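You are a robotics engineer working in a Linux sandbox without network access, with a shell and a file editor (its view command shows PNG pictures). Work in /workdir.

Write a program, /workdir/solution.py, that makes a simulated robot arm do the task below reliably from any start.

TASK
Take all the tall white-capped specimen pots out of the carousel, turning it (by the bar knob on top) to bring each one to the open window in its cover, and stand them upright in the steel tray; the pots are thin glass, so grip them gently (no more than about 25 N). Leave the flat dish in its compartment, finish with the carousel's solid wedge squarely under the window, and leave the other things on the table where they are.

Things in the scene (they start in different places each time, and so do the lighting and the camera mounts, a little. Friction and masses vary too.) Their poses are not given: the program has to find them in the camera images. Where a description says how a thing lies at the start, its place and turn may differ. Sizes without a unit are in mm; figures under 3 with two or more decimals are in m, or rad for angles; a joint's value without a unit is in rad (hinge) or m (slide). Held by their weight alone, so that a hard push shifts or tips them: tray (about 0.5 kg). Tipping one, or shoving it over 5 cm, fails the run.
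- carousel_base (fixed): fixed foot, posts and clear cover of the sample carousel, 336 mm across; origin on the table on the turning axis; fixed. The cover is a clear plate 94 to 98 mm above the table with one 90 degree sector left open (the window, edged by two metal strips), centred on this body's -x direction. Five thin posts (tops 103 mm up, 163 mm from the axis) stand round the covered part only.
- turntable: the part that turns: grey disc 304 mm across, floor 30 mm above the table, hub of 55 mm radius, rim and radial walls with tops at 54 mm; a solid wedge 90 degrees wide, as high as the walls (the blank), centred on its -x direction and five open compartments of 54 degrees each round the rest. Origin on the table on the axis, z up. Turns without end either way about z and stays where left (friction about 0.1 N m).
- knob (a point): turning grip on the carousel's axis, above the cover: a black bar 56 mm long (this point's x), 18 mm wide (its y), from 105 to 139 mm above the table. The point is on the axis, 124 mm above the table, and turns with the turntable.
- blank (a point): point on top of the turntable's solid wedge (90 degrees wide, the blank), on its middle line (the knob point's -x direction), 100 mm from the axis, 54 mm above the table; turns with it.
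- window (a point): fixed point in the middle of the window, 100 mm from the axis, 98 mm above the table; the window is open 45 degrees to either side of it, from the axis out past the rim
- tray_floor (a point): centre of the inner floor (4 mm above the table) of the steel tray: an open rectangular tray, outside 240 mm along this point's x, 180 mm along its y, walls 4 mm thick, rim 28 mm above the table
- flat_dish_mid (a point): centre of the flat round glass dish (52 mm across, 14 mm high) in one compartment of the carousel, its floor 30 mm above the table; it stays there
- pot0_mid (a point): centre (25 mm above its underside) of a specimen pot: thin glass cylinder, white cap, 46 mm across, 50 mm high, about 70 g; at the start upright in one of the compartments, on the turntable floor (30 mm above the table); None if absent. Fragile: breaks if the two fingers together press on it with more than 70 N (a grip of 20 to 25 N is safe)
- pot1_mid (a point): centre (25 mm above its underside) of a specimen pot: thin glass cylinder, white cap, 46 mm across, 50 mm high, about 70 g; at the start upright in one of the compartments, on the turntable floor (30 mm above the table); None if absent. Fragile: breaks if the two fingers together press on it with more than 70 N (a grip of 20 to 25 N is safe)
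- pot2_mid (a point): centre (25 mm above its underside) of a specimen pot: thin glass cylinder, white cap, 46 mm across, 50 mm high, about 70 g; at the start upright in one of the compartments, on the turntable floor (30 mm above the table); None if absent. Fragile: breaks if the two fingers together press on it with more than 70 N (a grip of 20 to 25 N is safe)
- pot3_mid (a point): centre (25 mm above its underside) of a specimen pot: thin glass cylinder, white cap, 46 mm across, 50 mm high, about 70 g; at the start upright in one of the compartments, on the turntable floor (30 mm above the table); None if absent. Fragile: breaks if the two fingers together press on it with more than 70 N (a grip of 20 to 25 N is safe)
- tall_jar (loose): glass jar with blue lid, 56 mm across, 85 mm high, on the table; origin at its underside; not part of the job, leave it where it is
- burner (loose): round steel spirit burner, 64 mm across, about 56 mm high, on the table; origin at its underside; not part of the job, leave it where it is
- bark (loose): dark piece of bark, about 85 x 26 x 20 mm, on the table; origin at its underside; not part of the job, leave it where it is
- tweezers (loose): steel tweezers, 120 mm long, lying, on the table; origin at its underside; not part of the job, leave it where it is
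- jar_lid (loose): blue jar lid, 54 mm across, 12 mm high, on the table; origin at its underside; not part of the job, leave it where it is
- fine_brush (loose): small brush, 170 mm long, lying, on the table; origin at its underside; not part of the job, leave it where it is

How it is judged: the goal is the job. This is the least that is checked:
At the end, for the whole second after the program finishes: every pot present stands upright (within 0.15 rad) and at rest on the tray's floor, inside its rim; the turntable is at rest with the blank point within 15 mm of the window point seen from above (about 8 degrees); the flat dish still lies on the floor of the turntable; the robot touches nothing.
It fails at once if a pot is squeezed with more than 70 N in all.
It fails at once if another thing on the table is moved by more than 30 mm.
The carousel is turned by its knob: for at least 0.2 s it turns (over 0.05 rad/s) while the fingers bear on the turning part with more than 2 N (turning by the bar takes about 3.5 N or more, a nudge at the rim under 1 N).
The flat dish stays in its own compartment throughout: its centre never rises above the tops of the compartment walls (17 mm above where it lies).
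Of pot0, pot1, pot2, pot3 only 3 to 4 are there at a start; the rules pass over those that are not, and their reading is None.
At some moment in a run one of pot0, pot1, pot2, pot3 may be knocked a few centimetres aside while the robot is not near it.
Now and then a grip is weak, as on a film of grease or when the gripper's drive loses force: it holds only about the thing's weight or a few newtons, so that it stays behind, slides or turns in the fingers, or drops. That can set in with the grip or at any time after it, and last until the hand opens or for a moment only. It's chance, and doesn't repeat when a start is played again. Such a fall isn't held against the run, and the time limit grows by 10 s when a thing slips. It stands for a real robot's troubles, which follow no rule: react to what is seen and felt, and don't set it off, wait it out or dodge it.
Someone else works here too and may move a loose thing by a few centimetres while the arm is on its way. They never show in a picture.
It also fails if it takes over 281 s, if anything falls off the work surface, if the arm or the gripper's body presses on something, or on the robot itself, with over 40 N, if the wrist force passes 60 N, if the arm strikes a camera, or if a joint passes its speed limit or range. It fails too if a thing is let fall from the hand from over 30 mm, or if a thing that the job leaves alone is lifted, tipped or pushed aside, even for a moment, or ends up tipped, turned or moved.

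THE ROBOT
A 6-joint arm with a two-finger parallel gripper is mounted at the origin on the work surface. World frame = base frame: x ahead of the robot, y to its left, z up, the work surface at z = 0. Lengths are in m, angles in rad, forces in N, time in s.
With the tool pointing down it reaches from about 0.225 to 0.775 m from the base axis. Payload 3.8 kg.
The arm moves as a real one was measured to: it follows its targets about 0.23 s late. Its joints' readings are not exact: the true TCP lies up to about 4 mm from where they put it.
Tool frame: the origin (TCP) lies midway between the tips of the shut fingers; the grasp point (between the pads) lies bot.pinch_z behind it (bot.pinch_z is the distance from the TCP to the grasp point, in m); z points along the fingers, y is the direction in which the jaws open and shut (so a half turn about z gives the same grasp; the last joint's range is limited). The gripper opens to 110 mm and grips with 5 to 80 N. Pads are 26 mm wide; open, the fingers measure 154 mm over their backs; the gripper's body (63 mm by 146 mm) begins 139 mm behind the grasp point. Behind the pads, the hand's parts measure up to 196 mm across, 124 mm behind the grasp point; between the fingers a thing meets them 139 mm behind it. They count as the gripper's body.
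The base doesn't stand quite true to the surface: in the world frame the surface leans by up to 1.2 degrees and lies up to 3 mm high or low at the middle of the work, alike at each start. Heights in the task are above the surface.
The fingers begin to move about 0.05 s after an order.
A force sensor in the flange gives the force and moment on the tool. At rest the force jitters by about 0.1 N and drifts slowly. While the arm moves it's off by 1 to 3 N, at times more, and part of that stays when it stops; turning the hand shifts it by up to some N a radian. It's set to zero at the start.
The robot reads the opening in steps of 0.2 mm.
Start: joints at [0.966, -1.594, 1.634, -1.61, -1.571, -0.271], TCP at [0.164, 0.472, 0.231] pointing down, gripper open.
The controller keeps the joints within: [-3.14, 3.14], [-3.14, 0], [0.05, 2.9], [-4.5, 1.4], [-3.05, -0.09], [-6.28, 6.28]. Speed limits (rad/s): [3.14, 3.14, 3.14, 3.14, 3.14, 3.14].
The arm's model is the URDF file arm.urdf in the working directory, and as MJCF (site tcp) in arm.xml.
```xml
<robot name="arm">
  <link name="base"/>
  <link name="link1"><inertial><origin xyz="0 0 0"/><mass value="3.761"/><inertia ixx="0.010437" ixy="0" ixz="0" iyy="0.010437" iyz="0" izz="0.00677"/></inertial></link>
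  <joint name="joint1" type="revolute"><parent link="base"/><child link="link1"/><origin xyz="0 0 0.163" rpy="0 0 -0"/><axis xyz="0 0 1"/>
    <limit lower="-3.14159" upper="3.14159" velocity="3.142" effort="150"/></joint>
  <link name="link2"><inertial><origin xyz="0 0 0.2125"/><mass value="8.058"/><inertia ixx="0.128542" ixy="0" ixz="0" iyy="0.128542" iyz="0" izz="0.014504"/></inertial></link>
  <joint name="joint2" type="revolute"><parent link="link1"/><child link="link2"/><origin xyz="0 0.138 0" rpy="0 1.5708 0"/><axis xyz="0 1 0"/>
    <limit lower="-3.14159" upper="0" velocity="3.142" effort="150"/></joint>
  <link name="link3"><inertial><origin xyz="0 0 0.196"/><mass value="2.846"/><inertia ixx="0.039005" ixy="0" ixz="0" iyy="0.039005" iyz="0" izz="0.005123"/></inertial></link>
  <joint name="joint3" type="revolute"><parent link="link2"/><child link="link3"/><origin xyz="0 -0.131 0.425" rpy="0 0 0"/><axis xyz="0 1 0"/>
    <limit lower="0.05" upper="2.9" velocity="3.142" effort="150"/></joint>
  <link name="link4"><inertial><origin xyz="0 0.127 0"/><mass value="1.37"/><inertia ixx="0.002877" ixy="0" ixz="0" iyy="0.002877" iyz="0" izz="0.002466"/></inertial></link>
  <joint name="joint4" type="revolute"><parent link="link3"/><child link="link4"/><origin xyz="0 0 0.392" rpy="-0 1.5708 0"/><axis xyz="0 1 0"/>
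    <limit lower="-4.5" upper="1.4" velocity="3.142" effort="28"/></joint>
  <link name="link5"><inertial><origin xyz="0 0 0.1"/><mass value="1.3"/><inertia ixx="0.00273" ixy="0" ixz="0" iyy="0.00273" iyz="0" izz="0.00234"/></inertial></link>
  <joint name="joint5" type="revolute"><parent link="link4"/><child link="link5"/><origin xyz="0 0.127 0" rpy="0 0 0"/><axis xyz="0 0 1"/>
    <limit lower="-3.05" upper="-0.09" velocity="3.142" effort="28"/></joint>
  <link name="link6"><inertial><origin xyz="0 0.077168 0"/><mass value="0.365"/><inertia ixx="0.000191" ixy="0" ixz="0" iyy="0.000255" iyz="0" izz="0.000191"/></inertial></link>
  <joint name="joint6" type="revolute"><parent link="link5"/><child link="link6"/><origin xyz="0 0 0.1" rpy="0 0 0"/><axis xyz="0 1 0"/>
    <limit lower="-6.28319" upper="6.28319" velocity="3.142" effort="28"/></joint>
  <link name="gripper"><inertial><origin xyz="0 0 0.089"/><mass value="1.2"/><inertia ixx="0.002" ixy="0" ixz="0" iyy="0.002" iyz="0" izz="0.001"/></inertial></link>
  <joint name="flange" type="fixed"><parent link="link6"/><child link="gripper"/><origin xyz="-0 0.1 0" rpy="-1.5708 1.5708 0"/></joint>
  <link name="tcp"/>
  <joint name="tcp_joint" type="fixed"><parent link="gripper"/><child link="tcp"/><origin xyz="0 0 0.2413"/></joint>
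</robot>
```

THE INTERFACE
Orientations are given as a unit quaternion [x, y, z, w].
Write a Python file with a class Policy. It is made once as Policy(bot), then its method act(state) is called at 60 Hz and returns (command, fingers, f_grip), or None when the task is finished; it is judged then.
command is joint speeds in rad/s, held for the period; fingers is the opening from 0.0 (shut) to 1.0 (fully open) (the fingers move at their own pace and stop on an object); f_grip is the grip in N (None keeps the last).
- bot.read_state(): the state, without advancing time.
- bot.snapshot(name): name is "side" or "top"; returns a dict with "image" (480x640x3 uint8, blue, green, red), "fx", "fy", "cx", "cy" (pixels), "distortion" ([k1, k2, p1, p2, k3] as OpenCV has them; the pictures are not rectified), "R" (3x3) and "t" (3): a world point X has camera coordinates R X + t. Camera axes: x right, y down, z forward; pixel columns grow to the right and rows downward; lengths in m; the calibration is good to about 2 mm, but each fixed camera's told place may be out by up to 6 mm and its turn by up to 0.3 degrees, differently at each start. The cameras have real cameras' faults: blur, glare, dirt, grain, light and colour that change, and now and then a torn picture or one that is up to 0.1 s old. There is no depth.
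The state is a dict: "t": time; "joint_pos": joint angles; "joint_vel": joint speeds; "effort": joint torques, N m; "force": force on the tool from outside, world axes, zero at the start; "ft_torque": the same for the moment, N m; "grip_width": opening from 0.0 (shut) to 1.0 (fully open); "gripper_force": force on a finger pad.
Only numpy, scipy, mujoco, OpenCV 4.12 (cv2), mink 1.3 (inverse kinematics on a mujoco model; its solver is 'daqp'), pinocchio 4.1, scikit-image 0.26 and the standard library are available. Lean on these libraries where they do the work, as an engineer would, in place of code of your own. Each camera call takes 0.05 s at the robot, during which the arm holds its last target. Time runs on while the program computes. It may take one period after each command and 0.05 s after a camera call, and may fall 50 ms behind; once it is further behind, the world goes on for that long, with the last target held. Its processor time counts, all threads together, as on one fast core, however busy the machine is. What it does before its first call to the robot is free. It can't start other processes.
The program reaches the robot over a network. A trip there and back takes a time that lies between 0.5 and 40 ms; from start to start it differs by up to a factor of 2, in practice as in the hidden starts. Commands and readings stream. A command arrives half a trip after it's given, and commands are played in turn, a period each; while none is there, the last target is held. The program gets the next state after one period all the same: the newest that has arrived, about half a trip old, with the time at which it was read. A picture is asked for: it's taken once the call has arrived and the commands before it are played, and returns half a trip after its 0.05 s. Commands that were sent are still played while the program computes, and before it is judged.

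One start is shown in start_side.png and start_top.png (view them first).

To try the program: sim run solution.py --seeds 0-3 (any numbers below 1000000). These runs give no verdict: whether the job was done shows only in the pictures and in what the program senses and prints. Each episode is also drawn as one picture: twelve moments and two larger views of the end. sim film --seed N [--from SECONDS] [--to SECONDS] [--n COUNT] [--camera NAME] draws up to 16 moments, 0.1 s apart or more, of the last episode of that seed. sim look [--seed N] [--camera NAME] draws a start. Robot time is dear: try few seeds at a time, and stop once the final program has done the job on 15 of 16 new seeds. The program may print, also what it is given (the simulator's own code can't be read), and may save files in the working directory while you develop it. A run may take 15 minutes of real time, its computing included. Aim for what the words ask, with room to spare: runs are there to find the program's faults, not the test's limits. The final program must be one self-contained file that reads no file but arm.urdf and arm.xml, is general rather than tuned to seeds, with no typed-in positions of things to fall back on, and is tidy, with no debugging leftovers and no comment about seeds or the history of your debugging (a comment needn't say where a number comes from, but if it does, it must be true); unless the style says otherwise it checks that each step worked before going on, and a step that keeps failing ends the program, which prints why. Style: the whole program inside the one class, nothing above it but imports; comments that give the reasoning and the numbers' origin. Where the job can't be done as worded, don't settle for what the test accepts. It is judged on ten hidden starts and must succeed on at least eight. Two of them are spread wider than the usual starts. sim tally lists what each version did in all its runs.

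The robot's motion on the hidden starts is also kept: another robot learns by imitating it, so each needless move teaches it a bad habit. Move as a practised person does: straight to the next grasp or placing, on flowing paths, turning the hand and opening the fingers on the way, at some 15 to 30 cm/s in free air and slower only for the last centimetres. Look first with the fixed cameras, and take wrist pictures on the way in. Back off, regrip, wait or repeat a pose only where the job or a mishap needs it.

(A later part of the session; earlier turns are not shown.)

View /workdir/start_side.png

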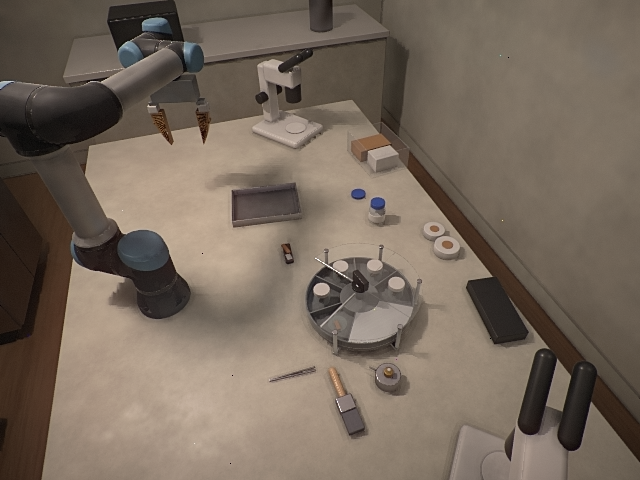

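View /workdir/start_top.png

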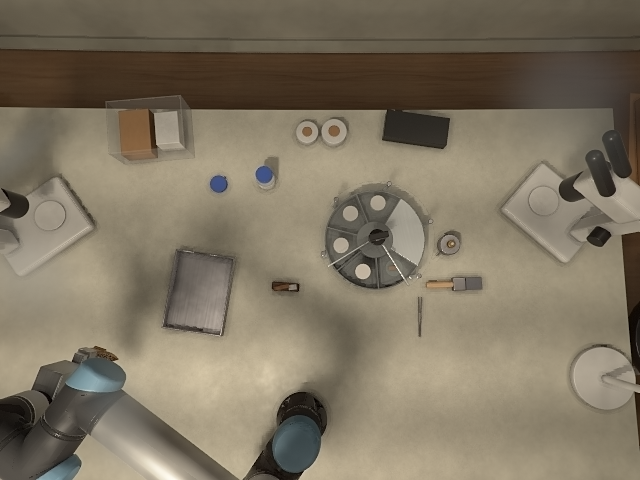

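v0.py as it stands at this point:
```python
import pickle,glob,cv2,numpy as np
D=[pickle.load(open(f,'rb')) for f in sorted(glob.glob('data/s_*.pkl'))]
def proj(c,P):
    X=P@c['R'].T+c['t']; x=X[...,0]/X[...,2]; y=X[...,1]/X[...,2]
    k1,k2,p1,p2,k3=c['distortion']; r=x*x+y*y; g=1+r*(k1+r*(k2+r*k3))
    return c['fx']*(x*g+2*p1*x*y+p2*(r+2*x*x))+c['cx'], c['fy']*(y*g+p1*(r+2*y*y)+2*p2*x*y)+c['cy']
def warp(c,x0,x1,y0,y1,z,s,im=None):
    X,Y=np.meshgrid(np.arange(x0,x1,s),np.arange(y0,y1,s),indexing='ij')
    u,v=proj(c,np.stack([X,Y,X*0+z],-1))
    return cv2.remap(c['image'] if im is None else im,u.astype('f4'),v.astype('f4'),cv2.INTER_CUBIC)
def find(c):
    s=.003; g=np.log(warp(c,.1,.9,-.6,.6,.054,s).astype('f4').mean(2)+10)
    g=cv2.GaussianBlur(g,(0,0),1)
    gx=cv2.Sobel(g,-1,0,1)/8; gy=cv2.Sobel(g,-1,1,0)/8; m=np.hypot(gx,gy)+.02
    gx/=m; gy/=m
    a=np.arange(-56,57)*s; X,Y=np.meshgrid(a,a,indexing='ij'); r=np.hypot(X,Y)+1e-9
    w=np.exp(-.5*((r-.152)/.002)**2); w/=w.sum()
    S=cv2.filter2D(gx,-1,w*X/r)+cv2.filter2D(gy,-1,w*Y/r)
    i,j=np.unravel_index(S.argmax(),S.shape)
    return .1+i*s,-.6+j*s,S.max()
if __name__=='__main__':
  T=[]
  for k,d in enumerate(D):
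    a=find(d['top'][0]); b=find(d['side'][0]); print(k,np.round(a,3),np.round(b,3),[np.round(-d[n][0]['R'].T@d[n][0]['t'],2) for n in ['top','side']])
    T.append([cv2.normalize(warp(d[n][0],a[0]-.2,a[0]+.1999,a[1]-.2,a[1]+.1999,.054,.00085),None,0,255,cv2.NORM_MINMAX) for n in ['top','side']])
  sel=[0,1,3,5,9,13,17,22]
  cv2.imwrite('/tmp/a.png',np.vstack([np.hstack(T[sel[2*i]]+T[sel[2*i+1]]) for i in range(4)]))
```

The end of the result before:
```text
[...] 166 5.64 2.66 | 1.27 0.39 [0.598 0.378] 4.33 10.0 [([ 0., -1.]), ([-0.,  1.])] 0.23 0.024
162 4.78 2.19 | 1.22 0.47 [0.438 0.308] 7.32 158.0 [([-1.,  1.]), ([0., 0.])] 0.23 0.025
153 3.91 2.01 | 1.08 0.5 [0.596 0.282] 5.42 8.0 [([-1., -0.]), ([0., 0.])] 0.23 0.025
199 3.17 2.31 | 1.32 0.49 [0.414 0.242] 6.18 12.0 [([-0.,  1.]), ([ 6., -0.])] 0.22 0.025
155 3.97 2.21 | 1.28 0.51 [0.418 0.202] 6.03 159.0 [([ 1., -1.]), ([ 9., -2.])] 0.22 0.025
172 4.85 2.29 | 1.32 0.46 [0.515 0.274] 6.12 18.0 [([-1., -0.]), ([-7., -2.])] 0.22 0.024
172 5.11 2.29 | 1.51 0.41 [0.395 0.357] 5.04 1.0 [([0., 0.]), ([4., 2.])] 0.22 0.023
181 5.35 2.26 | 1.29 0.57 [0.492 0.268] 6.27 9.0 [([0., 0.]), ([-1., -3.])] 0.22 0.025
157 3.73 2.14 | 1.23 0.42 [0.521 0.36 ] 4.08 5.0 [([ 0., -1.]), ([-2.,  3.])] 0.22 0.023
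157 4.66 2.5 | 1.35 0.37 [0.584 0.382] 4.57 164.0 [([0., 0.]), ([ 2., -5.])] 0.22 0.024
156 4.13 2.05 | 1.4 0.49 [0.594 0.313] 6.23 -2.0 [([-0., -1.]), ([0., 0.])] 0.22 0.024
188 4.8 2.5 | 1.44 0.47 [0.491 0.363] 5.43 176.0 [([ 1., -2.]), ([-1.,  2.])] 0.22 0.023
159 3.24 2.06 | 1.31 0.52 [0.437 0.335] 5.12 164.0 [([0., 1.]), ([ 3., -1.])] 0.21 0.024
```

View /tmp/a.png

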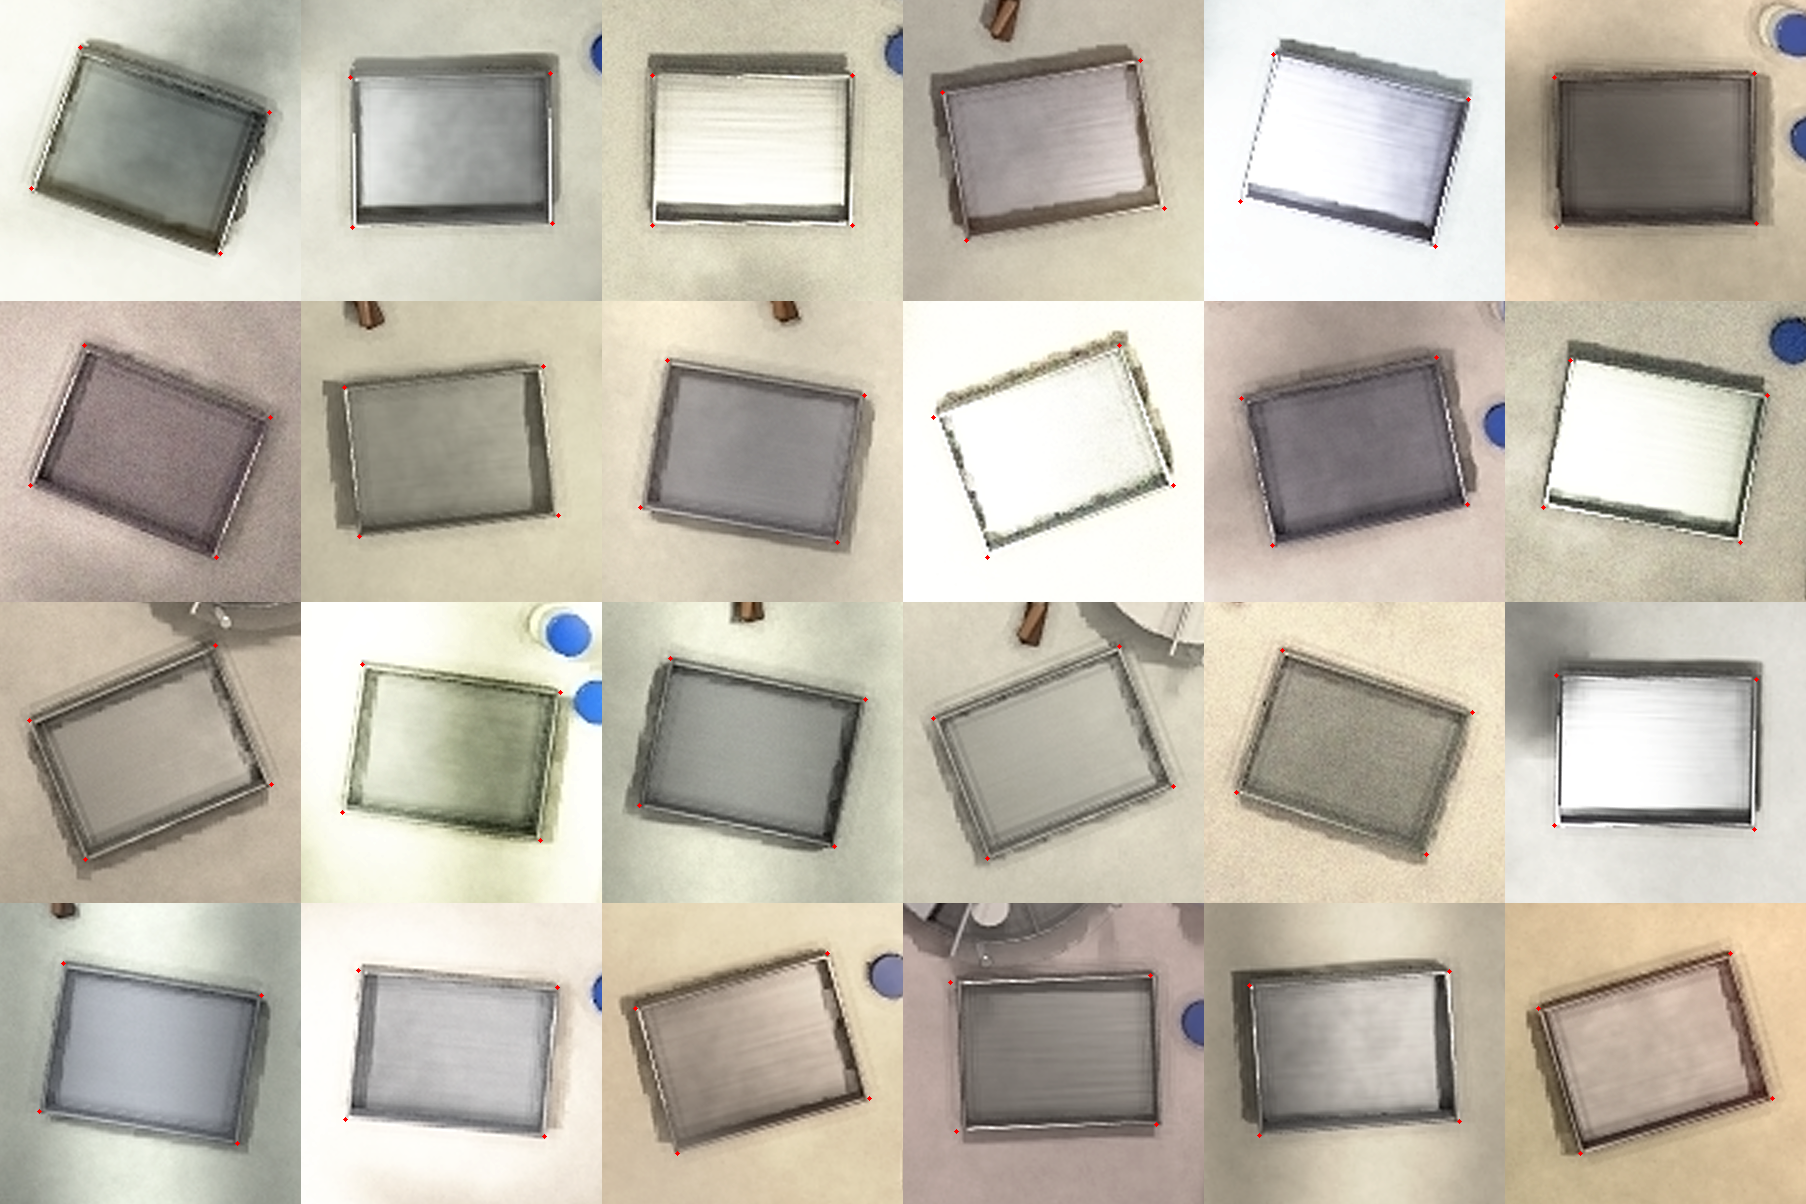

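```bash
cd /workdir; cat > solution.py <<'E'
import itertools

import cv2
import mink
import mujoco
import numpy as np
from scipy.spatial.transform import Rotation


class Policy:
    DT = 1 / 60
    SURFACE = (0.0040, 0.0190, 0.0013)
    STROKE = 0.110
    POT_GRIP, KNOB_GRIP = 15.0, 20.0
    HOLD = 0.028
    SLOTS = np.radians([72, 126, 180, 234, 288])

    class Failure(Exception):
        pass

    def __init__(self, bot):
        cv2.setNumThreads(1)
        self.bot = bot
        model = mujoco.MjModel.from_xml_path("arm.xml")
        self.target, self.actual = mink.Configuration(model), mink.Configuration(model)
        self.task = mink.FrameTask("tcp", "site", position_cost=1.0, orientation_cost=1.0)
        sx, sy, z0 = self.SURFACE
        self.lean = Rotation.from_rotvec([sy, -sx, 0]).as_matrix()
        self.origin = np.array([0, 0, z0])
        self.shift = {"top": np.zeros(2), "side": np.zeros(2)}
        self.opening, self.grip = self.STROKE, self.POT_GRIP
        self.placed = []
        self.script = self.job()

    def act(self, state):
        self.state = state
        self.actual.update(state["joint_pos"])
        frame = self.actual.get_transform_frame_to_world("tcp", "site").as_matrix()
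        x_axis = self.lean.T @ frame[:3, 0]
        self.here = (frame[:3, 3] - self.origin) @ self.lean
        self.heading = np.arctan2(x_axis[1], x_axis[0])
        self.force = np.asarray(state["force"]) @ self.lean
        self.width = state["grip_width"] * self.STROKE
        try:
            next(self.script)
        except StopIteration:
            return None
        except self.Failure as why:
            print(f"Stopped: {why}")
            return None
        return self.joint_speeds(), self.opening / self.STROKE, self.grip

    def joint_speeds(self):
        before = self.target.q
        turn = self.lean @ Rotation.from_euler("xz", [np.pi, self.pose[3]]).as_matrix()
        self.task.set_target(mink.SE3.from_rotation_and_translation(
            mink.SO3.from_matrix(turn), self.lean @ self.pose[:3] + self.origin))
        speeds = mink.solve_ik(self.target, [self.task], self.DT, "daqp", 1e-8)
        speeds /= max(1.0, abs(speeds).max() / 2.6)
        self.target.update(before + speeds * self.DT)
        return speeds

    @staticmethod
    def unit(angle):
        return np.stack([np.cos(angle), np.sin(angle)], -1)

    @staticmethod
    def wrap(angle, period=2 * np.pi):
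        return (angle + period / 2) % period - period / 2

    @staticmethod
    def grid(half, step):
        a = np.arange(-round(half / step), round(half / step) + 1) * step
        return np.stack(np.meshgrid(a, a), -1)

    # ---- pictures
    def picture(self, name):
        pic = dict(self.bot.snapshot(name), name=name)
        pic["grey"] = cv2.log(cv2.transform(pic["image"].astype(np.float32), np.full((1, 3), 1 / 3)) + 10)
        pic["R"], pic["t"] = pic["R"] @ self.lean, pic["R"] @ self.origin + pic["t"]
        return pic

    def pictures(self):
        return [self.picture("top"), self.picture("side")]

    def plan(self, pic, centre, z, half, step, key="grey"):
        n = round(half / step)
        corner = centre + self.shift[pic["name"]] - n * step
        to_camera = np.column_stack([pic["R"][:, :2] * step, pic["R"] @ [*corner, z] + pic["t"]])
        lens = np.array([[pic["fx"], 0, pic["cx"]], [0, pic["fy"], pic["cy"]], [0, 0, 1]])
        maps = cv2.initUndistortRectifyMap(lens, pic["distortion"], np.linalg.inv(to_camera), np.eye(3),
                                           (2 * n + 1, 2 * n + 1), cv2.CV_32FC1)
        return cv2.remap(pic[key], *maps, cv2.INTER_CUBIC, borderMode=cv2.BORDER_REPLICATE)

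    def sampler(self, pic, centre, z, half, step=0.0015):
        view = self.plan(pic, centre, z, half, step)

        def at(xy):
            pixels = (xy / step + len(view) // 2).astype(np.float32)
            return cv2.remap(view, pixels, None, cv2.INTER_LINEAR, borderMode=cv2.BORDER_REPLICATE)
        return at

    def disc_map(self, pic, centre, z, half, step=0.002, radius=0.023, soft=0.02):
        view = cv2.GaussianBlur(self.plan(pic, centre, z, half, step), (0, 0), 0.75)
        gx, gy = (cv2.Sobel(view, -1, *d, scale=0.001 / (8 * step)) for d in ((1, 0), (0, 1)))
        size = cv2.magnitude(gx, gy) + soft
        g = self.grid(radius + 0.006, step)
        r = np.linalg.norm(g, axis=-1) + 1e-9
        ring = np.exp(-0.5 * ((r - radius) / 0.0018) ** 2)
        ring /= ring.sum() * r
        return -cv2.filter2D(gx / size, -1, ring * g[..., 0]) - cv2.filter2D(gy / size, -1, ring * g[..., 1])

    @staticmethod
    def peak(score, places, share=0.85):
        weight = np.maximum(score.ravel() - share * score.max(), 0) + 1e-12
        return weight @ places.reshape(-1, 2) / weight.sum()

    def find_axis(self, top):
        mid, half, step = np.array([0.4, 0.0]), 0.62, 0.004
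        rim = -self.disc_map(top, mid, 0.054, half, step, 0.152, 0.006)
        boss = -self.disc_map(top, mid, 0.110, half, step, 0.024, 0.03)
        score = rim + 0.5 * cv2.dilate(boss, np.ones((3, 3)))
        rough = mid + self.grid(half, step).reshape(-1, 2)[score.argmax()]
        at = self.sampler(top, rough, 0.054, 0.18)
        u, g = self.unit(np.radians(np.arange(0, 360, 3))), self.grid(0.012, 0.001).reshape(-1, 1, 2)
        fit = (np.tanh((at(g + 0.154 * u) - at(g + 0.150 * u)) / 0.15)
               + 0.7 * np.tanh(abs(at(g + 0.057 * u) - at(g + 0.053 * u)) / 0.1)).mean(1)
        return rough + self.peak(fit, g, 0.9), score.max()

    def register(self, pics):
        top, side = (np.maximum(self.disc_map(p, self.axis, 0.080, 0.18) - 0.25, 0) ** 2 for p in pics)
        match = cv2.matchTemplate(side, top[15:-15, 15:-15], cv2.TM_CCORR)
        self.shift["side"] = self.peak(match, self.grid(0.030, 0.002), 0.7)
        self.move_axis(0.3 * self.shift["side"])

    def move_axis(self, by):
        self.axis = self.axis + by
        self.shift = {name: shift - by for name, shift in self.shift.items()}

    def find_window(self, pics):
        score, degrees = 0, np.radians(np.arange(360))
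        for pic in pics:
            at = self.sampler(pic, self.axis, 0.099, 0.18)
            for side in (-1, 1):
                u = self.unit(degrees + side * np.pi / 4)[:, None]
                out = u[..., ::-1] * [-side, side]
                p = u * np.arange(0.035, 0.166, 0.003)[:, None] + 0.0025 * out
                ridge = at(p) - np.maximum(at(p - 0.0045 * out), at(p + 0.0045 * out))
                score = score + np.tanh(np.maximum(ridge, 0) / 0.08).mean(1)
            at = self.sampler(pic, self.axis, 0.102, 0.18)
            p, u = 0.163 * self.unit(degrees)[:, None], self.unit(degrees[::30])
            post = np.tanh(np.percentile(abs(at(p + 0.009 * u) - at(p + 0.0035 * u)), 35, axis=1) / 0.08)
            score = score + np.mean([np.roll(post, k) for k in range(60, 360, 60)], 0)
        return degrees[score.argmax()], score.max()

    def find_blank(self, pics):
        score, degrees = 0, np.radians(np.arange(360))
        u = self.unit(degrees)[:, None]
        p, across = u * np.arange(0.062, 0.148, 0.003)[:, None], 0.004 * u[..., ::-1] * [-1, 1]
        for pic in pics:
            at = self.sampler(pic, self.axis, 0.054, 0.16)
            before, on, after = at(p - across), at(p), at(p + across)
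            wall = np.tanh((on - (before + after) / 2) / 0.06).mean(1)
            rise = np.tanh((after - before) / 0.15).mean(1)
            level = np.percentile(on, 25, axis=1)
            level = np.tanh((level - np.median(level)) / 0.15)
            score = (score + sum(np.roll(wall, k) for k in (-153, -99, 99, 153))
                     + np.roll(rise, 45) - np.roll(rise, -45)
                     + np.mean([np.roll(level, k) for k in range(-40, 41, 4)], 0))
        return degrees[score.argmax()], score.max() / len(pics)

    def find_caps(self, pics):
        g = self.grid(0.16, 0.002)
        r, bearing = np.linalg.norm(g, axis=-1), np.arctan2(g[..., 1], g[..., 0])
        score = np.mean([self.disc_map(p, self.axis, 0.080, 0.16) for p in pics], 0)
        ring = (r > 0.072) & (r < 0.132)
        g, r, bearing, score = g[ring], r[ring], bearing[ring], score[ring]
        caps = []
        for slot in self.SLOTS:
            off = abs(self.wrap(bearing - self.blank - slot))
            inside = off < np.radians(27) - np.arcsin(0.018 / r)
            x, y = self.peak(score[inside], g[inside])
            caps.append((score[inside].max(), np.hypot(x, y), self.wrap(np.arctan2(y, x) - self.blank)))
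        return np.array(caps)

    def search_tray(self, top):
        mid, half, step = np.array([0.35, 0.0]), 0.72, 0.005
        view = cv2.GaussianBlur(self.plan(top, mid, 0.028, half, step), (0, 0), 0.6)
        best, centre = (-1,), (len(view) // 2,) * 2
        places = mid + self.grid(half, step)
        reach = np.linalg.norm(places, axis=-1) < 0.8
        for yaw in range(0, 180, 6):
            turn = cv2.getRotationMatrix2D(centre, yaw, 1)
            turned = cv2.warpAffine(view, turn, view.shape, borderMode=cv2.BORDER_REPLICATE)
            gx, gy = abs(cv2.Sobel(turned, -1, 1, 0)), abs(cv2.Sobel(turned, -1, 0, 1))
            edge = (gx - gy) / (gx + gy + 0.25)
            ends = cv2.dilate(cv2.blur(edge, (1, 33)), np.ones((1, 3)))
            flanks = cv2.dilate(cv2.blur(-edge, (45, 1)), np.ones((3, 1)))
            sides = np.array([np.roll(ends, 24, 1), np.roll(ends, -24, 1),
                              np.roll(flanks, 18, 0), np.roll(flanks, -18, 0)])
            score = reach * cv2.warpAffine(sides.mean(0) + sides.min(0), turn, view.shape,
                                           flags=cv2.WARP_INVERSE_MAP | cv2.INTER_LINEAR)
            if score.max() > best[0]:
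                best = score.max(), places.reshape(-1, 2)[score.argmax()], np.radians(yaw)
        return best[1], best[2], best[0]

    def fit_tray(self, pics, centre, yaw, span=0.033, turn=6):
        offsets = np.arange(-span, span, 0.0015)
        samplers = [self.sampler(p, centre, 0.028, 0.15 + span) for p in pics]
        best = (None, None, -1)
        for a in yaw + np.radians(np.arange(-turn, turn + 0.1, 1.5)):
            total, found = 0, centre
            for b, out, along in ((a, 0.118, 0.085), (a + np.pi / 2, 0.088, 0.115)):
                u, line, score = self.unit(b), np.linspace(-along, along, 30)[:, None] * self.unit(b + np.pi / 2), 0
                for at, side in itertools.product(samplers, (-1, 1)):
                    p = (offsets[:, None, None] + side * out) * u + line
                    on, outer, inner = at(p), at(p + side * 0.004 * u), at(p - side * 0.004 * u)
                    score = score + (np.tanh(np.maximum(on - np.maximum(outer, inner), 0) / 0.08)
                                     + 0.5 * np.tanh(np.maximum(on - inner, 0) / 0.15)).mean(1)
                total, found = total + score.max(), found + offsets[score.argmax()] * u
            if total > best[2]:
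                best = found, a, total
        return best

    # ---- motion
    def ramp(self, seconds, ease=0.35):
        speed = np.convolve(np.ones(max(1, round(seconds / self.DT))), np.hanning(round(ease / self.DT) + 2)[1:-1])
        return np.cumsum(speed) / speed.sum()

    def hop(self, goal, clear_out, clear_in):
        start, goal = self.pose.copy(), np.array(goal)
        top = max(clear_out, clear_in) + 0.02
        across = (goal - start) * [1, 1, 0, 1]
        across[2] = min(top - start[2], 0)
        up, down = max(top - start[2], 0), top - goal[2]
        rise = self.ramp(up / 0.22)
        cross = self.ramp(max(np.linalg.norm(across[:3]) / 0.30, abs(across[3]) / 1.8), 0.5)
        fall = self.ramp((down - 0.008) / 0.20, 0.4)
        creep = self.ramp(0.008 / 0.03, 0.2)
        size = np.linalg.norm(across[:2]) + 0.05 * abs(across[3])
        t_cross = max(0, np.searchsorted(start[2] + up * rise, clear_out) - np.searchsorted(cross * size, 0.003))
        t_fall = max(0, t_cross + np.searchsorted(cross * size, size - 0.003) - np.searchsorted(down * fall, top - clear_in))
        parts = [(0, rise, [0, 0, up, 0]), (t_cross, cross, across), (t_fall, fall, [0, 0, 0.008 - down, 0]),
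                 (t_fall + len(fall) - 16, creep, [0, 0, -0.008, 0])]
        ticks = np.arange(max(t + len(r) for t, r, _ in parts))
        return start + sum(np.outer(np.interp(ticks - t, np.arange(len(r)), r, left=0), d) for t, r, d in parts)

    def follow(self, path):
        for pose in path:
            self.pose = pose
            yield

    def arrive(self, within=0.002):
        for _ in range(60):
            if np.linalg.norm(self.here - self.pose[:3]) < within:
                return
            yield

    def wait(self, seconds):
        for _ in range(round(seconds / self.DT)):
            yield

    def nearest_yaw(self, yaw, then=0.0):
        options = self.pose[3] + self.wrap(yaw - self.pose[3], np.pi) + np.pi * np.arange(-2, 3)
        wrist = self.target.q[5] - (options - self.pose[3])
        fits = np.maximum(abs(wrist), abs(wrist - then)) < 5.2
        return min(options[fits], key=lambda y: abs(y - self.pose[3]))

    def close(self, force):
        self.opening, self.grip = 0.0, force
        widths = []
        while len(widths) < 15 or (widths[-6] - widths[-1] > 0.0005 and len(widths) < 120):
            widths.append(self.width)
            yield

    def release(self, opening):
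        self.opening = opening
        for _ in range(90):
            if self.width > opening - 0.008:
                return
            yield

    # ---- job
    def turn(self, angle):
        self.opening = 0.050
        yaw = self.nearest_yaw(self.blank, angle)
        yield from self.follow(self.hop([*self.axis, 0.113, yaw], 0.125, 0.147))
        yield from self.arrive()
        yield from self.close(self.KNOB_GRIP)
        print("knob", self.state["t"], self.width, self.force)
        zero = self.force * 0
        for share in np.r_[np.zeros(15), self.ramp(abs(angle) / 1.2, 0.5), np.ones(18)]:
            jaw = self.unit(self.heading + np.pi / 2)
            push = (self.force - zero)[:2]
            error = push / 20000 + jaw * np.tanh(push @ jaw / 5) * max(self.width - 0.018, 0) / 2
            self.move_axis(0.08 * (self.here[:2] + error - self.axis))
            self.pose = np.array([*self.axis, 0.113, yaw + share * angle])
            yield
        self.blank += angle
        print("turned", self.state["t"], self.axis, self.shift)
        yield from self.release(0.050)

    def job(self):
        self.target.update(self.state["joint_pos"])
        self.pose = np.r_[self.here, self.heading]
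        pics = self.pictures()
        self.axis, _ = self.find_axis(pics[0])
        self.register(pics)
        self.window, _ = self.find_window(pics)
        self.blank, _ = self.find_blank(pics)
        caps = self.find_caps(pics)
        centre, yaw, _ = self.search_tray(pics[0])
        self.tray, self.tray_yaw, _ = self.fit_tray(pics, centre, yaw)
        todo = [k for k in range(5) if caps[k, 0] > 0.45]
        print(self.axis, self.shift, np.degrees([self.window, self.blank]), caps)
        spots = [(0.058, 0.038), (-0.058, 0.038), (0.058, -0.038), (-0.058, -0.038)]
        self.tray_yaw = self.wrap(self.tray_yaw, np.pi)
        while todo:
            def cost(order):
                stops = np.r_[self.window - self.blank, caps[list(order), 2], 0]
                return abs(self.wrap(np.diff(stops))).sum()
            k = min(itertools.permutations(todo), key=cost)[0]
            angle = self.wrap(self.window - self.blank - caps[k, 2])
            if abs(angle) > 0.17:
                yield from self.turn(angle)
                pics = self.pictures()
                print("check", np.degrees(self.blank), [self.find_blank([p]) for p in pics], [self.find_caps([p])[k] for p in pics], caps[k])
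            bearing = self.blank + caps[k, 2]
            self.opening = 0.072
            yield from self.follow(self.hop([*(self.axis + caps[k, 1] * self.unit(bearing)), 0.030 + self.HOLD,
                                             self.nearest_yaw(bearing)], 0.145, 0.135))
            yield from self.arrive()
            yield from self.close(self.POT_GRIP)
            print("pot", self.state["t"], self.width, self.force)
            self.pictures()
            x, y = spots.pop(0)
            spot = self.tray + x * self.unit(self.tray_yaw) + y * self.unit(self.tray_yaw + np.pi / 2)
            yield from self.follow(self.hop([*spot, 0.004 + self.HOLD - 0.001, self.nearest_yaw(self.tray_yaw)], 0.135, 0.125))
            yield from self.wait(0.5)
            print("put", self.state["t"], self.width, self.force)
            yield from self.release(0.066)
            todo.remove(k)
            pics = self.pictures()
            self.blank, _ = self.find_blank(pics)
            caps = self.find_caps(pics)
            print(np.degrees(self.blank), caps[:, 0])
        yield from self.turn(self.wrap(self.window - self.blank))
        yield from self.follow(self.pose + np.outer(self.ramp(0.3), [0, 0, 0.06, 0]))
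        yield from self.arrive()
        self.pictures()
E
cat > harness.txt <<'E'


import pickle as _pk, time as _tm, os as _os
_Base = Policy
class Policy(_Base):
    def __init__(s, bot):
        super().__init__(bot)
        s._dir = f'runs/r{_tm.time_ns()//1000000%100000000}_{_os.getpid()}'; _os.makedirs(s._dir); s._n = 0
        s._f = open(s._dir + '/log.bin', 'wb', buffering=0); print('DIR', s._dir)
        np.set_printoptions(precision=4, suppress=True, linewidth=200)
    def picture(s, name):
        p = super().picture(name); s._n += 1
        d = {k: v for k, v in p.items() if k not in ('grey',)}
        d['time'] = s.state['t']; d['q'] = s.state['joint_pos']
        d['vars'] = {k: v for k, v in vars(s).items() if k in ('axis','shift','blank','window','tray','tray_yaw','placed','pose','here','caps')}
        _pk.dump(d, open(f'{s._dir}/p{s._n:03d}.pkl', 'wb'))
        return p
    def act(s, st):
        r = super().act(st)
        s._f.write(np.r_[st['t'], s.pose, s.here, s.heading, s.force, st['ft_torque'], s.width, st['gripper_force'], s.opening, st['joint_pos']].astype('f8').tobytes())
        return r
E
cat > go.sh <<'E'
#!/bin/bash
cd /workdir; cat solution.py harness.txt $2 > dev.py; sim run dev.py --seeds $1 | sed 's/np.float..//g; s/array//g'
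E
chmod +x go.sh; ./go.sh 0-1
```

```text
seed 0: ran (40.51 s)
  peaks (forces smoothed over 0.04 s; joint_speed as a share of its limit): {'wrist_N': 14.4, 'joint_speed': 0.58}
  printed:
    DIR runs/r15631512_9807
    [ 0.6287 -0.0364] {'top': ([0.0025, 0.0016]), 'side': ([-0.0059, -0.0037])} [152. 234.] [[ 0.7725  0.0968  1.2463]
     [ 0.186   0.0861  1.9474]
     [ 0.665   0.1095 -3.1335]
     [ 0.1704  0.0804 -1.9632]
     [ 0.7736  0.1026 -1.2929]]
    pot 3.7417 0.04341963800904977 [-10.2935  -5.6056   3.6674]
    put 7.375 0.04341963800904977 [-11.3134  -9.6252  11.4508]
    234.0 [0.7415 0.1085 0.6219 0.1675 0.2129]
    knob 11.0833 0.016607511312217195 [-8.6592  4.2825  7.4613]
    turned 13.5333 [ 0.6266 -0.0358] {'top': ([0.0046, 0.0009]), 'side': ([-0.0039, -0.0043])}
    check 331.619294493579 [((1.7976891295541595), (1.9238428)), ((5.759586531581287), (4.9573536))] [([ 0.2916,  0.1125, -3.1139]), ([0.8374, 0.1092, 3.1084])] [ 0.6219  0.1094 -3.1349]
    pot 15.9917 0.04341963800904977 [-10.0267  -4.6691   3.7897]
    put 19.5667 0.04361972850678733 [-9.1364 -8.9039  1.5281]
    330.0 [0.7086 0.1376 0.2167 0.2843 0.1348]
    knob 23.3167 0.016607511312217195 [-8.5642 -2.8537  2.5605]
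    turned 25.9333 [ 0.627 -0.037] {'top': ([0.0042, 0.0021]), 'side': ([-0.0043, -0.0031])}
    check 439.1368495838128 [((1.7278759594743862), (2.0188632)), ((5.742133239061344), (3.086451))] [([0.2845, 0.1111, 1.3021]), ([0.7805, 0.1001, 1.219 ])] [0.7086 0.099  1.2717]
    pot 28.9917 0.04321954751131222 [-9.777  -4.7128  3.8436]
    put 32.35 0.04422 [-9.5108 -8.4972  1.0213]
    78.0 [0.2288 0.1828 0.1447 0.3238 0.122 ]
    knob 35.7667 0.016607511312217195 [-2.235   0.4373  3.2753]
    turned 37.8833 [ 0.6279 -0.0365] {'top': ([0.0033, 0.0017]), 'side': ([-0.0052, -0.0036])}
seed 1: ran (45.28 s)
  peaks (forces smoothed over 0.04 s; joint_speed as a share of its limit): {'wrist_N': 25.15, 'joint_speed': 0.62}; upsets: ['pot1 knocked at 41.4 s']
  printed:
    DIR runs/r15631512_9808
    [0.5824 0.013 ] {'top': ([-0.0011,  0.0057]), 'side': ([ 0.0026, -0.0132])} [206. 174.] [[ 0.6694  0.1081  1.2621]
     [ 0.2248  0.1189  1.9579]
     [ 0.1271  0.0999  2.9508]
     [ 0.6376  0.1031 -2.2477]
     [ 0.6266  0.1042 -1.3242]]
    knob 3.6 0.016607511312217195 [-10.681  -20.9176   1.6327]
    turned 5.2167 [0.5828 0.0118] {'top': ([-0.0015,  0.0069]), 'side': ([ 0.0021, -0.0119])}
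    check 133.6852688495122 [((5.201081170943102), (3.1162841)), ((2.356194490192345), (5.365025))] [([0.3508, 0.1018, 1.2466]), ([0.7502, 0.1087, 1.2926])] [0.6694 0.1081 1.2621]
    pot 7.975 0.04341963800904977 [-4.6303 -0.6164  4.257 ]
    put 11.7417 0.04341963800904977 [-7.0986 -2.8123 13.5389]
    135.0 [0.2614 0.2824 0.1185 0.7084 0.5318]
    knob 15.3667 0.016607511312217195 [-7.0855  4.7359  1.8108]
    turned 18.7333 [0.5916 0.0069] {'top': ([-0.0103,  0.0118]), 'side': ([-0.0067, -0.0071])}
    check -25.74710106974599 [((5.8643062867009474), (2.2812624)), ((5.8643062867009474), (4.2876306))] [([ 0.3442,  0.0896, -2.2072]), ([ 0.7757,  0.1023, -2.2223])] [ 0.7084  0.1032 -2.2384]
    pot 21.3167 0.04341963800904977 [-3.5511  9.2833  4.2864]
    put 25.0417 0.04341963800904977 [-4.9635  6.6095 16.1971]
    335.0 [0.0977 0.1766 0.2231 0.2608 0.6416]
    knob 28.6917 0.016607511312217195 [-1.9165  3.7295  3.541 ]
    turned 30.5083 [0.5881 0.0037] {'top': ([-0.0068,  0.015 ]), 'side': ([-0.0032, -0.0039])}
    check 281.2591187987698 [((6.230825429619756), (2.6086464)), ((4.939281783143953), (4.204677))] [([ 0.3479,  0.0952, -1.2741]), ([ 0.7663,  0.1038, -1.2913])] [ 0.6416  0.1042 -1.3135]
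    pot 33.575 0.04341963800904977 [-3.456   9.2968  4.008 ]
    put 37.1333 0.04341963800904977 [-4.6751  7.5516 13.1063]
    283.0 [0.1216 0.2209 0.154  0.2351 0.2419]
    knob 40.5 0.016607511312217195 [-11.1352   6.16     4.5158]
    turned 42.65 [0.5825 0.0064] {'top': ([-0.0012,  0.0123]), 'side': ([ 0.0024, -0.0066])}
seed 0 drawn, picture: /workdir/pics/film_28_0.png
seed 1 drawn, picture: /workdir/pics/film_28_1.png
2 run
```

View /workdir/pics/film_28_1.png

```bash
cd /workdir; cat > plot.py <<'E'
import numpy as np, cv2, sys, glob
def load(d):
    d=glob.glob(f'runs/*{d}*')[0]; a=np.fromfile(d+'/log.bin'); return a[:len(a)//24*24].reshape(-1,24)
def plot(t,panels,fn='/tmp/a.png',W=1800,H=230):
    out=[]
    for name,ys in panels:
        im=np.full((H,W,3),255,np.uint8); ys=np.atleast_2d(np.array(ys)); lo,hi=ys.min(),ys.max()+1e-9
        X=lambda t_:(60+(t_-t[0])/(t[-1]-t[0])*(W-70))
        Y=lambda y:H-15-(y-lo)/(hi-lo)*(H-30)
        st=1 if t[-1]-t[0]<25 else 2
        for s in np.arange(np.ceil(t[0]),t[-1],st): cv2.line(im,(int(X(s)),0),(int(X(s)),H),(220,220,220)); cv2.putText(im,'%g'%s,(int(X(s)),H-2),0,.4,(0,0,0))
        for v in np.linspace(lo,hi,5): cv2.line(im,(60,int(Y(v))),(W,int(Y(v))),(220,220,220)); cv2.putText(im,'%.3g'%v,(0,int(Y(v))+4),0,.4,(0,0,0))
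        for y,c in zip(ys,[(0,0,220),(0,160,0),(220,0,0),(0,0,0),(200,0,200),(0,180,200)]): cv2.polylines(im,[np.c_[X(t),Y(y)].astype(np.int32)],False,c,1,cv2.LINE_AA)
        cv2.putText(im,name,(70,14),0,.5,(0,0,0)); out.append(im)
    cv2.imwrite(fn,np.vstack(out))
if __name__=='__main__':
    a=load(sys.argv[1])
    if len(sys.argv)>2: a=a[(a[:,0]>float(sys.argv[2]))&(a[:,0]<float(sys.argv[3]))]
    t=a[:,0]
    plot(t,[('z cmd/meas',[a[:,3]*1e3,a[:,7]*1e3]),('speed',[np.linalg.norm(np.gradient(a[:,5:8],t,axis=0),axis=1)]),('yaw',[a[:,4],a[:,8]]),('F',a[:,9:12].T),('M',a[:,12:15].T),('width, padF, order',[a[:,15]*1e3,a[:,16],a[:,17]*1e3])])
E
python3 plot.py 9808 0 28
```

View /tmp/a.png

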